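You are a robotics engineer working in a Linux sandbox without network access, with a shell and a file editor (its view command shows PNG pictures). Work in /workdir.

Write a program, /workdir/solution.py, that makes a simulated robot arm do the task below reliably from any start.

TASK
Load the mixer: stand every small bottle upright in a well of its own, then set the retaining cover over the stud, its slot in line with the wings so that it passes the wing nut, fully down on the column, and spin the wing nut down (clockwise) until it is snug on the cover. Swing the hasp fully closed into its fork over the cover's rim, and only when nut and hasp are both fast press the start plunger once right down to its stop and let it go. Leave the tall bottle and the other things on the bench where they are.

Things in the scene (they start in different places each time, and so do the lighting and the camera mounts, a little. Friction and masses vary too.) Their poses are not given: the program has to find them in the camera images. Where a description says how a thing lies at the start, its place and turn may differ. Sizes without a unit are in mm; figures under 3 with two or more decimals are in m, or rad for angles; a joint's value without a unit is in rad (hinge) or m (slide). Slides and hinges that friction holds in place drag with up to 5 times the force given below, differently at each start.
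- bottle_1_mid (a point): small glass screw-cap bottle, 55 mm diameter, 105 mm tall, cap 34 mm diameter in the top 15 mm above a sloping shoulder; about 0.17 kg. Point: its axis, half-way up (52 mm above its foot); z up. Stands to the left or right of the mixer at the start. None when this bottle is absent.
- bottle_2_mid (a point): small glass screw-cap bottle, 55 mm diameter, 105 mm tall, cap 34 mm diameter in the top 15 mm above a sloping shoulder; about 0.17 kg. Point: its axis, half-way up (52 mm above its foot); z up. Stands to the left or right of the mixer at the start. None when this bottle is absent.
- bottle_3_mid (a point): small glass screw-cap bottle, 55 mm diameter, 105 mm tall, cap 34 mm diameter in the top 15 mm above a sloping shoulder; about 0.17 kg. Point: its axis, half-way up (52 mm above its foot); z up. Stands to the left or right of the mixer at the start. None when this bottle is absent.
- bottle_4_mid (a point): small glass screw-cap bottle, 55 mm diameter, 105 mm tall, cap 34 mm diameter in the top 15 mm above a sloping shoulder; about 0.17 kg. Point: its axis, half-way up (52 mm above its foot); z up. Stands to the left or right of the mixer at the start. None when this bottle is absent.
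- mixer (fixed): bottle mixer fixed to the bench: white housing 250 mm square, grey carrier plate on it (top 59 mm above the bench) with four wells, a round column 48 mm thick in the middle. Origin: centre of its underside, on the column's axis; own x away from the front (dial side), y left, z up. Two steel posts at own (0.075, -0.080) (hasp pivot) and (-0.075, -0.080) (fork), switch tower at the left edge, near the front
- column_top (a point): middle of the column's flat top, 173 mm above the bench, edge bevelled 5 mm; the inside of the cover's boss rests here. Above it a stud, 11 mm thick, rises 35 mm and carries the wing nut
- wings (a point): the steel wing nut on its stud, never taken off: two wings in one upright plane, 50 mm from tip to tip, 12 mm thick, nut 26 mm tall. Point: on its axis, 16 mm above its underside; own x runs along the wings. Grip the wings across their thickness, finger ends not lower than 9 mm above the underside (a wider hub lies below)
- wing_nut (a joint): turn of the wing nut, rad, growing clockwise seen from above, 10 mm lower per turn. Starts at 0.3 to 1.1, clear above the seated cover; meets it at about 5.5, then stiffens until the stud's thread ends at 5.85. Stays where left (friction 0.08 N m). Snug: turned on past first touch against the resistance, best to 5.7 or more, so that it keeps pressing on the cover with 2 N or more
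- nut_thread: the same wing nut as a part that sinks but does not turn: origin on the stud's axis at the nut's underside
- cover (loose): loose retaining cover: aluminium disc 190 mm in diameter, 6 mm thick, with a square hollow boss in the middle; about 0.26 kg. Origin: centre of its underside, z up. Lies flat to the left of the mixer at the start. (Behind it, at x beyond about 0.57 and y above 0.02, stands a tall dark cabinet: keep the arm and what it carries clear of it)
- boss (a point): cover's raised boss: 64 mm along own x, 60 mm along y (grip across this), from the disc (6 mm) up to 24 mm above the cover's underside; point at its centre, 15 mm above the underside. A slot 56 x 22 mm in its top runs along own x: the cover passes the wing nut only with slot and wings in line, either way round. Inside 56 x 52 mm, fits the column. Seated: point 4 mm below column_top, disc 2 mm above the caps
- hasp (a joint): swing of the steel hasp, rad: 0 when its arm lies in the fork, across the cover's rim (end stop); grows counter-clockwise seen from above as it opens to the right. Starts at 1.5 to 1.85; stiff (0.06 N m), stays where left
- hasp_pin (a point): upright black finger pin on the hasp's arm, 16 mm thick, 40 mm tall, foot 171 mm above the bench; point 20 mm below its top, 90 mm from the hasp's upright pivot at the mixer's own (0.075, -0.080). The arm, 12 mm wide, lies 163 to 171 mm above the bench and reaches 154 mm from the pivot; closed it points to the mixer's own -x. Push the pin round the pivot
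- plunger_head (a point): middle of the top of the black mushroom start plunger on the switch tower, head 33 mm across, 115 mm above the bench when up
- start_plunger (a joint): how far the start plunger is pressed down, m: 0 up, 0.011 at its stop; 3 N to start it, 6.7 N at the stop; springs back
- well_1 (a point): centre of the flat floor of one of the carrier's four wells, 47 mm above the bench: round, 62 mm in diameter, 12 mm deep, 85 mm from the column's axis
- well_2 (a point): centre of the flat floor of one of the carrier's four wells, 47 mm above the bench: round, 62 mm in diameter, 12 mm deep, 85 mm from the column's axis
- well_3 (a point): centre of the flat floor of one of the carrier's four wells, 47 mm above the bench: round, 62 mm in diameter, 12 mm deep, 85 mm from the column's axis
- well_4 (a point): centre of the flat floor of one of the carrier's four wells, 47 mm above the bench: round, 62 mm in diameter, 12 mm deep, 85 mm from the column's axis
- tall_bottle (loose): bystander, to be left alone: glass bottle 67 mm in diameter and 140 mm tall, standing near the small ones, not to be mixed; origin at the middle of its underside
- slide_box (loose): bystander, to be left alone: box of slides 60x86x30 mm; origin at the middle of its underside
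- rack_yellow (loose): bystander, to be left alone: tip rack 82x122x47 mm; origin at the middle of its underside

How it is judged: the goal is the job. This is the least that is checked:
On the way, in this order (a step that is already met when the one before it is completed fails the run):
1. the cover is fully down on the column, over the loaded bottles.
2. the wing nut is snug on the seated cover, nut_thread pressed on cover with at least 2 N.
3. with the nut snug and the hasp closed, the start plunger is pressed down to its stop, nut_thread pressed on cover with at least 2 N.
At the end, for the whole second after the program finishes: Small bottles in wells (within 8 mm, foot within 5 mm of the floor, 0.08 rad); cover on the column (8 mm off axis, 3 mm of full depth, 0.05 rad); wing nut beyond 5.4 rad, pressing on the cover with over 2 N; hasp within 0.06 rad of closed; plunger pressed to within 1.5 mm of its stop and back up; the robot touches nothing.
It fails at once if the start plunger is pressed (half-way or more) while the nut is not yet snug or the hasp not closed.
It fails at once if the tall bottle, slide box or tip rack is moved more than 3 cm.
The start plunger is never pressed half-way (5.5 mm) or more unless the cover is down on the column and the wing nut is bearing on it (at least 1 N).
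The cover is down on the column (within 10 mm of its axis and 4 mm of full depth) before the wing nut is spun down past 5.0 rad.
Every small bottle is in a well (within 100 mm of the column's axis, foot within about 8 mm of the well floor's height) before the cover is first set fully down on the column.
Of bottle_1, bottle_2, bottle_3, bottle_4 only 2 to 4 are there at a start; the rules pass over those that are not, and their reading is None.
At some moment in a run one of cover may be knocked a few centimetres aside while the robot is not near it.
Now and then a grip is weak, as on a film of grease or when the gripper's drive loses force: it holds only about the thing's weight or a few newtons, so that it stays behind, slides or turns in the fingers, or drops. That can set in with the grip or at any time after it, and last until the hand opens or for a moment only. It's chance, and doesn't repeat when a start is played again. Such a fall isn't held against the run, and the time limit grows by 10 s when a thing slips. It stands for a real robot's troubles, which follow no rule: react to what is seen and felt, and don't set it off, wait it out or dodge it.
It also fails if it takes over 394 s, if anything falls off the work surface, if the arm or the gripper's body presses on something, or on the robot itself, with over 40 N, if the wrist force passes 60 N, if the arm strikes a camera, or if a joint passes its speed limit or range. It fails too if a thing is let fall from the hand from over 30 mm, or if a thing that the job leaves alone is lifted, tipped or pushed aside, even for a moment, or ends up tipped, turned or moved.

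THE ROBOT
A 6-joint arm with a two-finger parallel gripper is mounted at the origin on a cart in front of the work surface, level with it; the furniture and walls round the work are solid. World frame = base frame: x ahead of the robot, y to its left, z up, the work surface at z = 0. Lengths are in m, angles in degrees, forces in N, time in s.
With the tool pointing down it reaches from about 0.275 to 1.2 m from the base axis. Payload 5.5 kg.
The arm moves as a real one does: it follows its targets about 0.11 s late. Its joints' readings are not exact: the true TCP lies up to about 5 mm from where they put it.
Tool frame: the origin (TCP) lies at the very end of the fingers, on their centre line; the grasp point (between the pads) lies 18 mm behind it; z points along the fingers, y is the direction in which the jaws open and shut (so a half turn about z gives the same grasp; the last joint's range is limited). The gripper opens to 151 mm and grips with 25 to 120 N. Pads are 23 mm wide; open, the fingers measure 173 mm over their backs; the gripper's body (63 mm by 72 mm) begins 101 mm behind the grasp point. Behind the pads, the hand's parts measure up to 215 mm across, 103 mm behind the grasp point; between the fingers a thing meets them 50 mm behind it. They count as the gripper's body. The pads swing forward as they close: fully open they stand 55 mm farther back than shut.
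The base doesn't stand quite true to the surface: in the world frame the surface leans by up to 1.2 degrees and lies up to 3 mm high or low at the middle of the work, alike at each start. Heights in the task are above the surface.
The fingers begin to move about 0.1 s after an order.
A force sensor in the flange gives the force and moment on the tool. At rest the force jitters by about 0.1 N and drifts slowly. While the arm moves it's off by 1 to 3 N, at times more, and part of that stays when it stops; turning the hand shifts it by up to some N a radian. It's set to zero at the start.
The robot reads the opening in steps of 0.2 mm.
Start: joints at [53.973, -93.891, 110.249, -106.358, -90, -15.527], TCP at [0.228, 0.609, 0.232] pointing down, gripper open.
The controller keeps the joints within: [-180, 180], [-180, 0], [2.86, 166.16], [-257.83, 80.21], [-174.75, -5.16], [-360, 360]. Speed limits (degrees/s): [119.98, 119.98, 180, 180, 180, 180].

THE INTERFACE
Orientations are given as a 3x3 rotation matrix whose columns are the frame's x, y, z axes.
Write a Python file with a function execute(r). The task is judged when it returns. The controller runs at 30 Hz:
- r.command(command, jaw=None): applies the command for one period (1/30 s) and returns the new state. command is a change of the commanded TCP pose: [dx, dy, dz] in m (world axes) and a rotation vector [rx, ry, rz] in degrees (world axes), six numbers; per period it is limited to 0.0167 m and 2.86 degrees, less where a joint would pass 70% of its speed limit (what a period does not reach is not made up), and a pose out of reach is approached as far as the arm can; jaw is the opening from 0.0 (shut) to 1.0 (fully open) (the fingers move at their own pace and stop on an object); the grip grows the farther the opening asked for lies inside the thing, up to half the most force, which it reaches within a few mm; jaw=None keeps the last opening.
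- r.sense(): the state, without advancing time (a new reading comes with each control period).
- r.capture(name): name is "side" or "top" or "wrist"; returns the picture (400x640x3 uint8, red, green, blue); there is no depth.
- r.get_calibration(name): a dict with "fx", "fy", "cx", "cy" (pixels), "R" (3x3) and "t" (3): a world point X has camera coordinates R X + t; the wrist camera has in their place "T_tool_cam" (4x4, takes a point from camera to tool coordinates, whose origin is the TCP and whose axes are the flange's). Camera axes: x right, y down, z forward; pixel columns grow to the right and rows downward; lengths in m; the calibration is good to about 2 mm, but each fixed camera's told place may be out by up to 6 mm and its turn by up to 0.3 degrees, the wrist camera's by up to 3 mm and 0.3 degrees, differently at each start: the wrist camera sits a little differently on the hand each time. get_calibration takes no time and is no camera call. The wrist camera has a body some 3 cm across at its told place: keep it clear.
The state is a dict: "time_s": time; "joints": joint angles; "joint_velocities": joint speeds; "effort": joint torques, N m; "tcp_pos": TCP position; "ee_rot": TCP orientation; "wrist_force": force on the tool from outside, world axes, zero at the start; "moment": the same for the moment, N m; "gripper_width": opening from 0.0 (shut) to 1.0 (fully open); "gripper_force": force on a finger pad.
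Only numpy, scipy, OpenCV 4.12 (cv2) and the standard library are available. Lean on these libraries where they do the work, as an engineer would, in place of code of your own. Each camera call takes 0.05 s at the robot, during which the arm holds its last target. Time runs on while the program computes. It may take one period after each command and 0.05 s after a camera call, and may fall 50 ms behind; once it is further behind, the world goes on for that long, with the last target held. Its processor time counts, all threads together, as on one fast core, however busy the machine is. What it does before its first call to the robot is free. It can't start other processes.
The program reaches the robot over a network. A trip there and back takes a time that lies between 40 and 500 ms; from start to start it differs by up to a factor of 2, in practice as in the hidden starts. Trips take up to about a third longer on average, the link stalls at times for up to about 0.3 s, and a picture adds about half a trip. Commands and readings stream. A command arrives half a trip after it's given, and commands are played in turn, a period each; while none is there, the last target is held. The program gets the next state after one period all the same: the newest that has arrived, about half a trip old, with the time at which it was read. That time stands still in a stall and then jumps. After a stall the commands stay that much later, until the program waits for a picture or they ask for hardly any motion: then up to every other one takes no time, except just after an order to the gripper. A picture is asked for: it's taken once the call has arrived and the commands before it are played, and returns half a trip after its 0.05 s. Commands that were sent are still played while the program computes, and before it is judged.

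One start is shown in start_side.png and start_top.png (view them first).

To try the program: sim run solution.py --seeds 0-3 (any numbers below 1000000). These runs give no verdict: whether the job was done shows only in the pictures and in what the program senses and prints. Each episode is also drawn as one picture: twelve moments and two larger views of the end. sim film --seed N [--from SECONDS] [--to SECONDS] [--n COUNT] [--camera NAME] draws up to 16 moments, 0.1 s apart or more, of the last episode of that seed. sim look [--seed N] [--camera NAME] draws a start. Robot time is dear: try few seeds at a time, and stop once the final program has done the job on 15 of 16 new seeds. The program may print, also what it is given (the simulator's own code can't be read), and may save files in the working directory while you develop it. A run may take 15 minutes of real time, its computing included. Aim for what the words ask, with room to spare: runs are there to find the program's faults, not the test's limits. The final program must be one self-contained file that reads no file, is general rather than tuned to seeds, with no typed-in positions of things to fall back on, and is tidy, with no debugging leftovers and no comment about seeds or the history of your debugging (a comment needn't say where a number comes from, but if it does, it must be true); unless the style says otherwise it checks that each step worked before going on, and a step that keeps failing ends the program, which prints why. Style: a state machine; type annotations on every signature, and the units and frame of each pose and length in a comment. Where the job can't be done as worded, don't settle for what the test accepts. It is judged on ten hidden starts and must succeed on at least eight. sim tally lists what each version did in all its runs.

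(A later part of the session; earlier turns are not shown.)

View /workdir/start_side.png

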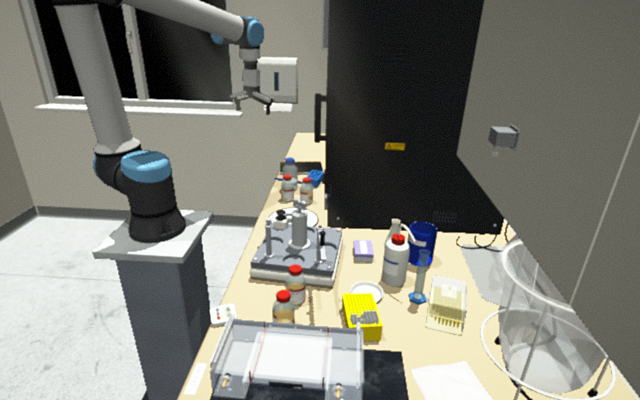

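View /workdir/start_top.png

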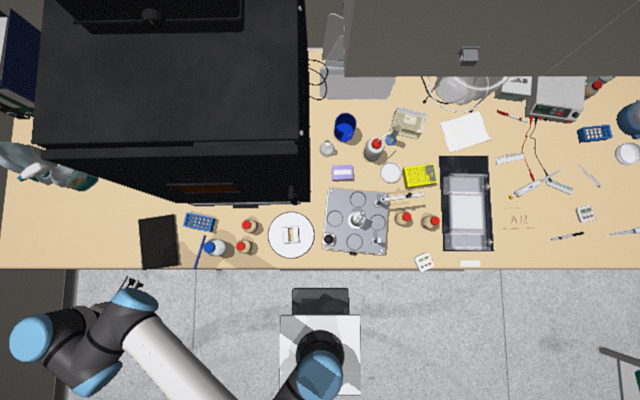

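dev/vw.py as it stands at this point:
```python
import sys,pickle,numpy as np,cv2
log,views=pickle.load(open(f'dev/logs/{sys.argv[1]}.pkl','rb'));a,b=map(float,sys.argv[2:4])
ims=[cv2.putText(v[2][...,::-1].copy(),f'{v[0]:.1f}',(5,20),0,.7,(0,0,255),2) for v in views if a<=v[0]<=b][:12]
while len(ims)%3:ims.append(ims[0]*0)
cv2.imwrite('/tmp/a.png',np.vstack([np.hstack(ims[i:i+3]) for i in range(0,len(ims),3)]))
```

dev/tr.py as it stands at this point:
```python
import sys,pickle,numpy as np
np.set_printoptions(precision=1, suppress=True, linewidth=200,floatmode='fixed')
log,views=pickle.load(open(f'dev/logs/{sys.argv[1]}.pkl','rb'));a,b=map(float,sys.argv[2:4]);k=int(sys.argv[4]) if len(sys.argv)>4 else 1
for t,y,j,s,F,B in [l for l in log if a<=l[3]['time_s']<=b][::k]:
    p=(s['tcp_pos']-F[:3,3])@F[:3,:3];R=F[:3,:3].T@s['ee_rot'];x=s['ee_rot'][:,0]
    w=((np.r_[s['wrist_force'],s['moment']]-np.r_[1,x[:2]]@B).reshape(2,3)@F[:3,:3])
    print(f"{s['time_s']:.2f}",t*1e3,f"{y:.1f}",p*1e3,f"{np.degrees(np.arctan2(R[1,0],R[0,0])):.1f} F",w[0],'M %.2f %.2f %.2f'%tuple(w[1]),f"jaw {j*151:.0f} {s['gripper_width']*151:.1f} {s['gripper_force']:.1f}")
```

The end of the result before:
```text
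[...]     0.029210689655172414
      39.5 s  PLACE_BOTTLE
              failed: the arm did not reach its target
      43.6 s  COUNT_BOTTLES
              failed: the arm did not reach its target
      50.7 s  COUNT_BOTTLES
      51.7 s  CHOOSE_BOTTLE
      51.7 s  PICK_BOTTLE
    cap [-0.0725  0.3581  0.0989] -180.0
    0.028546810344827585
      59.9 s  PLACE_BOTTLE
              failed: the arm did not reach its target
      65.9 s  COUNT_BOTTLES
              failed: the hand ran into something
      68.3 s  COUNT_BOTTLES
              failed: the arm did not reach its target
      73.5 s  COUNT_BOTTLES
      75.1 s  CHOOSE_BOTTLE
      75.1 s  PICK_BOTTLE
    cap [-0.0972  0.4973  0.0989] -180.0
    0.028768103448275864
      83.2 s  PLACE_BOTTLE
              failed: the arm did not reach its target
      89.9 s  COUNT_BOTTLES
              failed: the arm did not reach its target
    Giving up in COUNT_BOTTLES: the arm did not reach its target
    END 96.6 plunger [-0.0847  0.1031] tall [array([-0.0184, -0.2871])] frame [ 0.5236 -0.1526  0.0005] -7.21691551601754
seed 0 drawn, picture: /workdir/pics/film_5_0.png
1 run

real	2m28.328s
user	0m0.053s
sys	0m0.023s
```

```bash
cd /workdir; python3 dev/vw.py 0 30 90; python3 dev/tr.py 0 37.5 51 5;  python3 dev/tr.py 0 60 69 6
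```

View /workdir/pics/film_5_0.png

```text
37.51 [ -54.7 -196.2   88.0] -215.0 [ -54.9 -196.1   99.8] 145.0 F [ 0.0 -0.5 -0.5] M 0.02 0.01 0.02 jaw 56 56.0 0.0
37.67 [ -54.7 -196.2   87.3] -215.0 [ -54.8 -196.1   90.8] 145.0 F [-0.2 -0.4  0.3] M 0.01 0.01 0.01 jaw 56 56.0 0.0
37.83 [ -54.7 -196.2   87.3] -215.0 [ -54.8 -196.1   87.5] 145.0 F [-0.1  0.3  0.3] M 0.03 -0.00 -0.00 jaw 56 56.0 0.0
38.01 [ -54.7 -196.2   87.3] -215.0 [ -54.7 -196.2   87.3] 145.0 F [0.0 0.2 0.4] M 0.03 -0.01 -0.01 jaw 22 56.0 0.0
38.18 [ -54.7 -196.2   87.3] -215.0 [ -54.7 -196.2   87.3] 145.0 F [-0.1  0.1  0.3] M 0.03 -0.02 0.01 jaw 22 54.4 0.0
38.33 [ -54.7 -196.2   87.3] -215.0 [ -54.6 -196.2   87.3] 145.0 F [-0.1  5.6 21.4] M 1.80 0.04 -0.01 jaw 22 31.4 27.8
38.51 [ -54.7 -196.2   87.3] -215.0 [ -54.2 -196.6   87.9] 145.0 F [-0.1  1.1  9.0] M 0.42 0.05 -0.01 jaw 22 29.2 61.6
38.67 [ -54.7 -196.2   89.5] -215.0 [ -54.2 -196.6   87.9] 145.0 F [-0.1  1.2  9.0] M 0.41 0.06 -0.01 jaw 22 29.2 61.6
38.83 [ -54.7 -196.2  100.9] -215.0 [ -54.4 -196.5   88.1] 145.0 F [-0.0 -0.1  2.1] M -0.14 0.03 -0.00 jaw 22 29.2 60.8
39.01 [ -54.7 -196.2  121.8] -215.0 [ -55.0 -195.9   93.6] 145.0 F [ 0.2  0.0 -2.2] M 0.01 -0.01 0.00 jaw 22 29.2 61.2
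39.17 [ -54.7 -196.2  145.3] -215.0 [ -54.9 -195.9  109.1] 145.0 F [-1.1  0.5 -2.6] M 0.02 -0.00 0.01 jaw 22 29.2 61.2
39.34 [ -54.7 -196.2  160.5] -215.0 [ -54.8 -196.1  132.3] 145.0 F [-0.6  1.0 -1.2] M 0.02 -0.00 -0.01 jaw 22 29.2 61.2
39.50 [ -54.7 -196.2  166.2] -215.0 [ -54.7 -196.2  151.8] 145.0 F [-0.8  0.1 -1.2] M 0.02 0.00 -0.00 jaw 22 29.2 61.2
39.66 [ -54.7 -196.2  166.2] -217.7 [ -54.7 -196.2  163.0] 145.0 F [-0.1  0.3 -0.9] M 0.01 0.01 -0.00 jaw 22 29.2 61.2
39.84 [ -54.7 -196.2  166.2] -225.0 [ -54.7 -196.2  166.0] 144.1 F [-0.2  0.3 -1.6] M 0.03 0.00 0.00 jaw 22 29.2 61.2
40.02 [ -53.7 -194.7  166.2] -236.4 [ -54.8 -196.1  166.0] 139.0 F [-0.1  0.3 -1.8] M 0.03 -0.02 0.00 jaw 22 29.2 61.2
40.16 [ -44.4 -184.6  166.2] -248.2 [ -54.7 -195.8  166.0] 131.2 F [-0.6 -0.1 -1.7] M -0.01 0.02 -0.01 jaw 22 29.2 61.2
40.35 [ -29.3 -169.4  166.2] -260.1 [ -50.0 -190.4  166.0] 117.8 F [-0.5 -0.6 -1.5] M -0.12 0.17 -0.01 jaw 22 29.2 61.2
40.51 [ -14.0 -154.0  166.2] -271.9 [ -37.9 -178.0  166.0] 106.6 F [ 0.7 -0.9 -1.6] M -0.02 0.04 -0.00 jaw 22 29.2 61.2
40.66 [  -0.7 -132.4  166.2] -270.3 [ -24.1 -164.2  166.0] 95.9 F [ 0.7 -1.2 -2.0] M 0.02 0.01 0.00 jaw 22 29.2 61.2
40.84 [   0.0 -107.3  166.2] -270.0 [  -7.1 -145.3  166.0] 88.4 F [ 0.0 -0.7 -1.0] M -0.11 -0.17 -0.01 jaw 22 29.2 61.2
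41.01 [  0.0 -91.1 166.2] -270.0 [  -0.4 -120.9  166.0] 89.9 F [ 0.3  0.6 -1.9] M 0.08 -0.06 0.01 jaw 22 29.2 61.2
41.17 [  0.0 -85.0 166.2] -270.0 [ -0.1 -99.3 166.0] 90.0 F [ 0.2  0.6 -1.2] M 0.17 -0.02 -0.01 jaw 22 29.2 61.2
41.34 [  0.0 -85.0 166.2] -270.0 [ -0.1 -87.5 166.0] 90.0 F [ 0.1  1.2 -1.9] M 0.17 -0.01 -0.01 jaw 22 29.2 61.2
41.51 [  0.0 -85.0 166.2] -270.0 [ -0.1 -85.0 166.0] 90.0 F [-0.2  0.4 -1.8] M 0.05 0.00 0.01 jaw 22 29.2 61.2
41.68 [  0.0 -85.0 166.2] -270.0 [ -0.1 -84.9 166.0] 90.0 F [-0.4  0.5 -1.6] M 0.04 0.01 0.00 jaw 22 29.2 61.2
41.84 [  0.0 -85.0 166.2] -270.0 [ -0.1 -84.9 166.0] 90.0 F [-0.3  0.3 -1.8] M 0.02 -0.00 -0.01 jaw 22 29.2 61.2
42.00 [  0.0 -85.0 166.2] -270.0 [ -0.1 -84.9 166.0] 90.0 F [-0.2  0.4 -1.5] M 0.03 -0.01 0.01 jaw 22 29.2 61.2
42.17 [  0.0 -85.0 166.2] -270.0 [ -0.1 -84.9 166.0] 90.0 F [-0.2  0.3 -1.7] M 0.02 0.01 -0.00 jaw 22 29.2 61.2
42.33 [  0.0 -85.0 166.2] -270.0 [ -0.1 -84.9 166.0] 90.0 F [-0.4  0.2 -1.9] M 0.02 -0.00 0.01 jaw 22 29.2 61.2
42.51 [  0.0 -85.0 166.2] -270.0 [ -0.1 -84.9 166.0] 90.0 F [-0.1  0.2 -1.7] M 0.02 0.01 -0.00 jaw 22 29.2 61.2
42.65 [  0.0 -85.0 166.2] -270.0 [ -0.1 -84.9 166.0] 90.0 F [-0.3  0.1 -1.8] M 0.03 0.01 0.00 jaw 22 29.2 61.2
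42.84 [  0.0 -85.0 166.2] -270.0 [ -0.1 -84.9 166.0] 90.0 F [-0.3  0.3 -1.7] M 0.03 -0.00 -0.01 jaw 22 29.2 61.2
42.99 [  0.0 -85.0 166.2] -270.0 [ -0.1 -84.9 166.0] 90.0 F [-0.2  0.4 -1.8] M 0.03 0.00 -0.00 jaw 22 29.2 61.2
43.17 [  0.0 -85.0 166.2] -270.0 [ -0.1 -84.9 166.0] 90.0 F [-0.1  0.3 -1.7] M 0.03 -0.01 -0.00 jaw 22 29.2 61.2
43.34 [  0.0 -85.0 166.2] -270.0 [ -0.1 -84.9 166.0] 90.0 F [-0.4  0.2 -1.8] M 0.03 0.00 0.00 jaw 22 29.2 61.2
43.50 [  0.0 -85.0 166.2] -270.0 [ -0.1 -84.9 166.0] 90.0 F [-0.1  0.3 -1.8] M 0.03 -0.01 -0.00 jaw 22 29.2 61.2
43.67 [ -0.1 -84.9 166.0] -270.0 [ -0.1 -84.9 166.0] 90.0 F [-0.2  0.3 -1.6] M 0.02 -0.00 -0.01 jaw 56 29.2 61.2
43.85 [ -0.1 -84.9 166.0] -270.0 [ -0.1 -84.9 166.0] 90.0 F [-0.3  0.3 -1.7] M 0.02 0.00 -0.00 jaw 56 29.2 61.2
44.01 [ -0.1 -84.9 166.0] -270.0 [ -0.1 -84.9 166.1] 90.0 F [-0.2  0.0  0.1] M 0.02 0.02 -0.00 jaw 56 39.4 0.0
44.17 [ -0.1 -84.9 166.0] -270.0 [  0.0 -85.0 166.2] 90.0 F [-0.0  0.3  0.0] M 0.02 0.01 0.01 jaw 56 56.0 0.0
44.35 [ -0.1 -84.9 173.2] -270.0 [  0.0 -85.0 166.2] 90.0 F [-0.2 -0.0 -0.2] M 0.03 0.00 0.00 jaw 56 56.0 0.0
44.49 [ -0.1 -84.9 198.3] -270.0 [ -0.0 -85.0 166.2] 90.0 F [-0.1 -0.0 -0.2] M 0.01 -0.02 0.02 jaw 56 56.0 0.0
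44.67 [ -0.1 -84.9 229.9] -270.0 [ -0.3 -84.8 172.3] 90.0 F [ 0.4  0.2 -1.3] M 0.04 -0.01 -0.00 jaw 56 56.0 0.0
44.85 [ -0.1 -84.9 247.8] -270.0 [ -0.1 -84.9 198.2] 90.0 F [-0.5  0.9 -0.8] M 0.01 -0.00 0.00 jaw 56 56.0 0.0
45.01 [ -2.1 -80.8 250.0] -269.5 [  0.2 -85.1 227.8] 90.0 F [ 0.9 -0.2  1.3] M 0.02 -0.02 -0.01 jaw 56 56.0 0.0
45.17 [-12.1 -60.3 250.0] -267.2 [  0.3 -85.2 246.8] 90.0 F [-0.1 -0.1  1.3] M 0.05 0.00 -0.00 jaw 56 56.0 0.0
45.34 [-30.4 -22.6 250.0] -263.0 [ -1.9 -80.9 250.2] 90.5 F [ 0.6 -0.6 -0.2] M -0.17 -0.09 -0.01 jaw 56 56.0 0.0
45.52 [-52.1  21.9 250.0] -258.0 [-12.3 -59.8 250.0] 92.8 F [ 0.3 -1.5 -0.1] M -0.17 -0.10 -0.00 jaw 56 56.0 0.0
45.67 [-73.7  66.4 250.0] -253.0 [-28.0 -27.0 250.2] 96.5 F [-0.4 -0.4 -0.8] M -0.07 -0.04 0.00 jaw 56 56.0 0.0
45.83 [-95.4 110.9 250.0] -248.0 [-49.4  17.0 250.2] 101.4 F [ 1.2 -0.9  0.2] M 0.02 0.00 0.00 jaw 56 56.0 0.0
46.01 [-117.0  155.4  250.0] -243.0 [-72.1  63.7 250.3] 106.7 F [ 0.6 -0.3 -0.5] M 0.03 -0.01 0.01 jaw 56 56.0 0.0
46.17 [-138.7  199.9  250.0] -238.0 [-93.7 108.2 250.3] 111.7 F [ 0.2 -0.5  0.5] M 0.02 -0.01 -0.01 jaw 56 56.0 0.0
46.34 [-160.3  244.3  250.0] -233.0 [-115.3  152.7  250.2] 116.7 F [-0.6  0.0 -2.3] M 0.03 -0.00 0.01 jaw 56 56.0 0.0
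46.52 [-182.0  288.8  250.0] -228.0 [-138.0  199.4  250.2] 121.9 F [ 0.4  1.4 -0.7] M 0.02 -0.02 -0.01 jaw 56 56.0 0.0
46.65 [-203.6  333.3  250.0] -223.0 [-155.3  235.0  250.2] 125.9 F [-0.4  0.6  1.0] M 0.02 -0.00 -0.00 jaw 56 56.0 0.0
46.83 [-225.3  377.8  250.0] -218.0 [-179.1  283.9  250.2] 131.4 F [-0.9 -0.4  0.4] M 0.01 -0.02 -0.00 jaw 56 56.0 0.0
46.98 [-246.9  422.3  250.0] -213.0 [-198.6  323.9  250.2] 135.9 F [ 0.8  1.4 -0.4] M 0.03 -0.02 -0.01 jaw 56 56.0 0.0
47.17 [-268.5  466.8  250.0] -208.0 [-222.4  372.8  250.2] 141.4 F [ 0.0 -0.5  0.1] M 0.02 0.00 0.00 jaw 56 56.0 0.0
47.34 [-290.2  511.3  250.0] -203.0 [-245.1  419.5  250.3] 146.7 F [ 0.5  0.3 -0.3] M 0.04 -0.02 0.00 jaw 56 56.0 0.0
47.51 [-311.8  555.8  250.0] -198.0 [-266.7  464.0  250.3] 151.7 F [ 0.2 -1.3  0.1] M 0.04 -0.03 -0.00 jaw 56 56.0 0.0
47.67 [-333.5  600.3  250.0] -193.0 [-288.4  508.5  250.3] 156.7 F [-0.2  0.3 -0.6] M 0.04 -0.03 0.00 jaw 56 56.0 0.0
47.83 [-355.1  644.8  250.0] -188.0 [-309.0  550.7  250.3] 161.4 F [ 0.6  1.2 -0.3] M 0.05 0.00 0.01 jaw 56 56.0 0.0
48.01 [-374.8  685.2  250.0] -183.5 [-331.7  597.5  250.3] 166.7 F [-0.8  0.7  0.9] M 0.03 -0.03 -0.01 jaw 56 56.0 0.0
48.17 [-386.4  709.1  250.0] -180.8 [-353.4  642.0  250.3] 171.7 F [ 1.7 -0.3 -1.1] M 0.04 -0.01 0.00 jaw 56 56.0 0.0
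48.33 [-389.8  716.0  250.0] -180.0 [-371.4  678.8  250.3] 175.8 F [0.1 0.9 0.8] M 0.24 0.07 0.01 jaw 56 56.0 0.0
48.50 [-389.8  716.0  250.0] -180.0 [-385.0  706.3  250.1] 178.9 F [-1.0  0.9  0.8] M 0.25 0.10 -0.01 jaw 56 56.0 0.0
48.67 [-389.8  716.0  250.0] -180.0 [-389.5  715.4  250.1] 179.9 F [0.2 0.2 0.3] M 0.14 0.01 0.00 jaw 56 56.0 0.0
48.85 [-389.8  716.0  250.0] -180.0 [-389.7  715.9  250.1] -180.0 F [0.3 0.2 0.4] M 0.07 -0.03 -0.00 jaw 56 56.0 0.0
49.01 [-389.8  716.0  250.0] -180.0 [-389.7  715.9  250.2] -180.0 F [0.2 0.3 0.5] M 0.06 -0.03 0.01 jaw 56 56.0 0.0
49.18 [-389.8  716.0  250.0] -180.0 [-389.7  715.9  250.2] 180.0 F [0.2 0.3 0.3] M 0.06 -0.04 0.01 jaw 56 56.0 0.0
49.32 [-389.8  716.0  250.0] -180.0 [-389.7  715.9  250.2] 180.0 F [0.1 0.1 0.6] M 0.05 -0.05 0.01 jaw 56 56.0 0.0
49.51 [-389.8  716.0  250.0] -180.0 [-389.7  715.9  250.2] -180.0 F [0.4 0.2 0.5] M 0.06 -0.04 -0.01 jaw 56 56.0 0.0
49.67 [-389.8  716.0  250.0] -180.0 [-389.7  715.9  250.2] 180.0 F [0.6 0.2 0.4] M 0.05 -0.03 0.00 jaw 56 56.0 0.0
49.84 [-389.8  716.0  250.0] -180.0 [-389.7  715.9  250.2] 180.0 F [0.3 0.2 0.4] M 0.05 -0.03 0.01 jaw 56 56.0 0.0
50.01 [-389.8  716.0  250.0] -180.0 [-389.7  715.9  250.2] 180.0 F [0.2 0.3 0.3] M 0.05 -0.03 0.01 jaw 56 56.0 0.0
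50.17 [-389.8  716.0  250.0] -180.0 [-389.7  715.9  250.2] 180.0 F [0.2 0.3 0.4] M 0.06 -0.04 0.01 jaw 56 56.0 0.0
50.33 [-389.8  716.0  250.0] -180.0 [-389.7  715.9  250.2] 180.0 F [0.2 0.2 0.6] M 0.06 -0.03 0.00 jaw 56 56.0 0.0
50.51 [-389.8  716.0  250.0] -180.0 [-389.7  715.9  250.2] 180.0 F [0.3 0.3 0.5] M 0.06 -0.04 0.01 jaw 56 56.0 0.0
50.67 [-389.8  716.0  250.0] -180.0 [-389.7  715.9  250.2] 180.0 F [0.2 0.4 0.5] M 0.05 -0.03 -0.01 jaw 56 56.0 0.0
50.73 [-389.7  715.9  250.2] -180.0 [-389.7  715.9  250.2] 180.0 F [0.1 0.2 0.5] M 0.07 -0.03 0.01 jaw 56 56.0 0.0
60.01 [-72.5 358.1 166.2] -179.8 [-72.4 358.1 155.5] -180.0 F [ 0.2  0.5 -1.1] M 0.03 -0.03 0.01 jaw 22 28.5 61.0
60.19 [-72.5 358.1 166.2] -174.9 [-72.4 358.1 165.1] -180.0 F [ 0.1  0.5 -0.7] M 0.05 -0.03 0.00 jaw 22 28.5 61.0
60.41 [-72.0 350.0 166.2] -163.3 [-72.6 358.1 166.0] -176.8 F [-0.4  0.1 -1.3] M 0.04 -0.04 -0.01 jaw 22 28.5 61.0
60.61 [-72.0 318.3 166.2] -150.2 [-72.3 354.9 166.0] -167.2 F [ 0.0  2.3 -2.4] M 0.50 -0.02 -0.01 jaw 22 28.5 61.0
60.80 [-72.0 286.5 166.2] -137.3 [-72.1 329.1 166.0] -154.6 F [ 0.6  0.5 -1.0] M 0.07 -0.03 0.00 jaw 22 28.5 61.0
61.00 [-72.0 254.6 166.2] -124.5 [-72.1 297.3 166.0] -141.7 F [ 0.5 -0.4 -1.4] M 0.06 -0.04 0.01 jaw 22 28.5 61.1
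61.21 [-70.1 223.0 166.2] -111.7 [-72.1 264.2 166.0] -128.3 F [-0.5  0.3 -1.6] M 0.06 -0.03 0.01 jaw 22 28.5 61.1
61.41 [-51.1 197.7 166.2] -101.4 [-71.4 232.5 166.0] -115.5 F [-2.3 -0.1 -0.3] M 0.01 0.18 0.01 jaw 22 28.5 61.0
61.60 [-33.2 171.4 166.2] -90.8 [-58.1 206.2 166.1] -104.9 F [ 0.0 -0.1 -1.5] M 0.05 -0.00 0.01 jaw 22 28.5 61.0
61.80 [-15.7 144.8 166.2] -83.8 [-39.3 180.6 166.0] -94.5 F [-0.4  0.7 -2.1] M 0.10 -0.06 -0.00 jaw 22 28.5 61.0
61.99 [  6.2 121.8 166.2] -92.9 [-24.8 157.6 166.0] -85.4 F [-0.2  1.7 -1.9] M 0.12 0.07 0.02 jaw 22 28.5 61.0
62.20 [ 28.5  99.5 166.2] -106.0 [ -4.3 132.5 166.1] -88.4 F [-0.1  0.5 -0.7] M 0.05 0.02 0.01 jaw 22 28.5 61.0
62.42 [ 47.2  80.8 166.2] -120.3 [ 19.9 108.1 166.1] -100.7 F [-0.6  0.8 -1.2] M 0.04 -0.03 0.01 jaw 22 28.5 61.0
62.62 [ 63.6  64.4 166.2] -134.6 [ 40.2  87.7 166.0] -114.8 F [ 0.5  1.1 -2.2] M 0.02 -0.06 0.00 jaw 22 28.5 61.0
62.81 [ 78.8  47.4 166.2] -149.0 [ 56.6  71.4 166.0] -128.5 F [ 0.7  0.5 -1.5] M 0.03 -0.02 0.01 jaw 22 28.5 61.0
63.01 [ 84.0  25.2 166.2] -163.3 [ 72.5  55.0 166.0] -142.9 F [-0.8  0.5 -1.7] M 0.09 -0.05 0.01 jaw 22 28.5 61.0
63.21 [ 84.1   7.6 166.2] -174.9 [ 82.8  35.0 166.0] -157.2 F [ 0.4  0.9 -2.1] M 0.07 -0.12 0.00 jaw 22 28.5 61.0
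63.41 [ 84.9   0.3 166.2] -179.8 [ 83.9  14.1 166.0] -170.5 F [-0.2 -0.4 -1.8] M -0.07 0.00 -0.01 jaw 22 28.5 61.0
63.61 [ 85.0   0.0 166.2] -180.0 [ 84.4   2.6 166.0] -178.2 F [ 0.6 -0.7 -2.1] M -0.07 -0.02 0.01 jaw 22 28.5 61.0
63.81 [ 85.0   0.0 166.2] -180.0 [ 84.9   0.1 166.0] -179.9 F [ 0.1  0.3 -1.8] M 0.03 -0.02 -0.00 jaw 22 28.5 61.0
63.98 [ 85.0   0.0 166.2] -180.0 [ 84.9   0.1 166.0] -180.0 F [-0.0  0.3 -1.5] M 0.05 -0.01 0.00 jaw 22 28.5 61.0
64.21 [ 85.0   0.0 166.2] -180.0 [ 84.9   0.1 166.0] -180.0 F [-0.1  0.3 -1.5] M 0.04 -0.02 0.00 jaw 22 28.5 61.0
64.40 [ 85.0   0.0 166.2] -180.0 [ 84.9   0.1 166.0] 180.0 F [-0.0  0.4 -1.5] M 0.03 -0.03 -0.00 jaw 22 28.5 61.0
64.61 [ 85.0   0.0 166.2] -180.0 [ 84.9   0.1 166.0] -180.0 F [ 0.1  0.3 -1.3] M 0.03 -0.02 -0.00 jaw 22 28.5 61.0
64.81 [ 85.0   0.0 166.2] -180.0 [ 84.9   0.1 166.0] -180.0 F [ 0.2  0.4 -1.4] M 0.04 -0.02 0.01 jaw 22 28.5 61.0
65.02 [ 85.0   0.0 166.2] -180.0 [ 84.9   0.1 166.0] -180.0 F [-0.0  0.3 -1.3] M 0.03 -0.01 -0.00 jaw 22 28.5 61.0
65.21 [ 85.0   0.0 166.2] -180.0 [ 84.9   0.1 166.0] -180.0 F [-0.1  0.3 -1.4] M 0.04 -0.01 0.01 jaw 22 28.5 61.0
65.40 [ 85.0   0.0 166.2] -180.0 [ 84.9   0.1 166.0] -180.0 F [ 0.1  0.3 -1.3] M 0.03 -0.02 -0.00 jaw 22 28.5 61.0
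65.57 [ 85.0   0.0 166.2] -180.0 [ 84.9   0.1 166.0] -180.0 F [-0.1  0.3 -1.2] M 0.04 -0.01 -0.00 jaw 22 28.5 61.0
65.81 [ 85.0   0.0 166.2] -180.0 [ 84.9   0.1 166.0] -180.0 F [ 0.1  0.2 -1.3] M 0.04 -0.03 -0.01 jaw 22 28.5 61.0
66.01 [ 84.9   0.1 166.0] -180.0 [ 84.9   0.1 166.0] -180.0 F [ 0.1  0.4 -1.5] M 0.03 -0.01 0.01 jaw 56 28.5 61.0
66.21 [ 84.9   0.1 166.0] -180.0 [ 84.9   0.1 166.0] -180.0 F [-0.2  0.1 -1.4] M 0.06 -0.00 0.00 jaw 56 29.2 52.1
66.41 [ 84.9   0.1 166.0] -180.0 [ 85.0   0.0 166.2] -180.0 F [-0.0  0.3  0.6] M 0.05 -0.01 0.01 jaw 56 55.8 0.0
66.60 [ 84.9   0.1 173.2] -180.0 [ 85.0  -0.0 166.2] 180.0 F [0.1 0.3 0.5] M 0.04 -0.02 0.01 jaw 56 56.0 0.0
66.81 [ 84.9   0.1 204.8] -180.0 [ 84.8   0.1 169.3] -180.0 F [ 0.3  0.4 -1.3] M 0.03 -0.02 0.01 jaw 56 56.0 0.0
67.01 [ 84.9   0.1 239.2] -180.0 [ 84.8   0.1 193.6] 180.0 F [ 0.4 -0.2 -0.4] M 0.03 -0.01 0.01 jaw 56 56.0 0.0
67.21 [ 84.4   0.7 250.0] -180.0 [ 85.2  -0.1 230.4] -180.0 F [0.1 0.5 1.5] M 0.03 -0.02 0.01 jaw 56 56.0 0.0
67.38 [ 73.0  18.0 250.0] -180.0 [ 85.3  -0.1 248.2] -180.0 F [0.6 0.2 1.2] M -0.02 -0.06 0.00 jaw 56 56.0 0.0
67.61 [ 46.2  58.3 250.0] -180.0 [ 77.7  11.0 250.1] 180.0 F [ 1.0 -1.1  0.1] M -0.15 -0.15 0.01 jaw 56 56.0 0.0
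67.82 [ 13.1 108.3 250.0] -180.0 [ 54.4  46.4 250.2] 180.0 F [ 1.4 -1.2 -0.1] M -0.13 -0.11 0.01 jaw 56 56.0 0.0
68.01 [-20.0 158.2 250.0] -180.0 [ 23.4  93.3 250.2] 180.0 F [-0.6 -1.1  0.6] M 0.02 -0.02 0.01 jaw 56 56.0 0.0
68.21 [-53.1 208.2 250.0] -180.0 [ -9.7 143.3 250.3] 180.0 F [-1.5 -0.2  1.3] M 0.02 -0.02 0.02 jaw 56 56.0 0.0
68.40 [-20.7 159.9 250.3] -180.0 [-41.3 191.1 250.3] 180.0 F [-0.3 -0.7 -0.6] M 0.05 -0.02 0.01 jaw 56 56.0 0.0
68.61 [-27.1 169.5 250.2] -180.0 [-61.4 220.9 250.4] -179.9 F [ 0.4 -0.5  0.4] M -0.01 -0.04 0.00 jaw 56 56.0 0.0
68.81 [-48.7 202.1 250.2] -180.0 [-63.7 224.4 250.2] 180.0 F [ 0.8 -1.0  0.5] M -0.16 -0.12 -0.01 jaw 56 56.0 0.0
```

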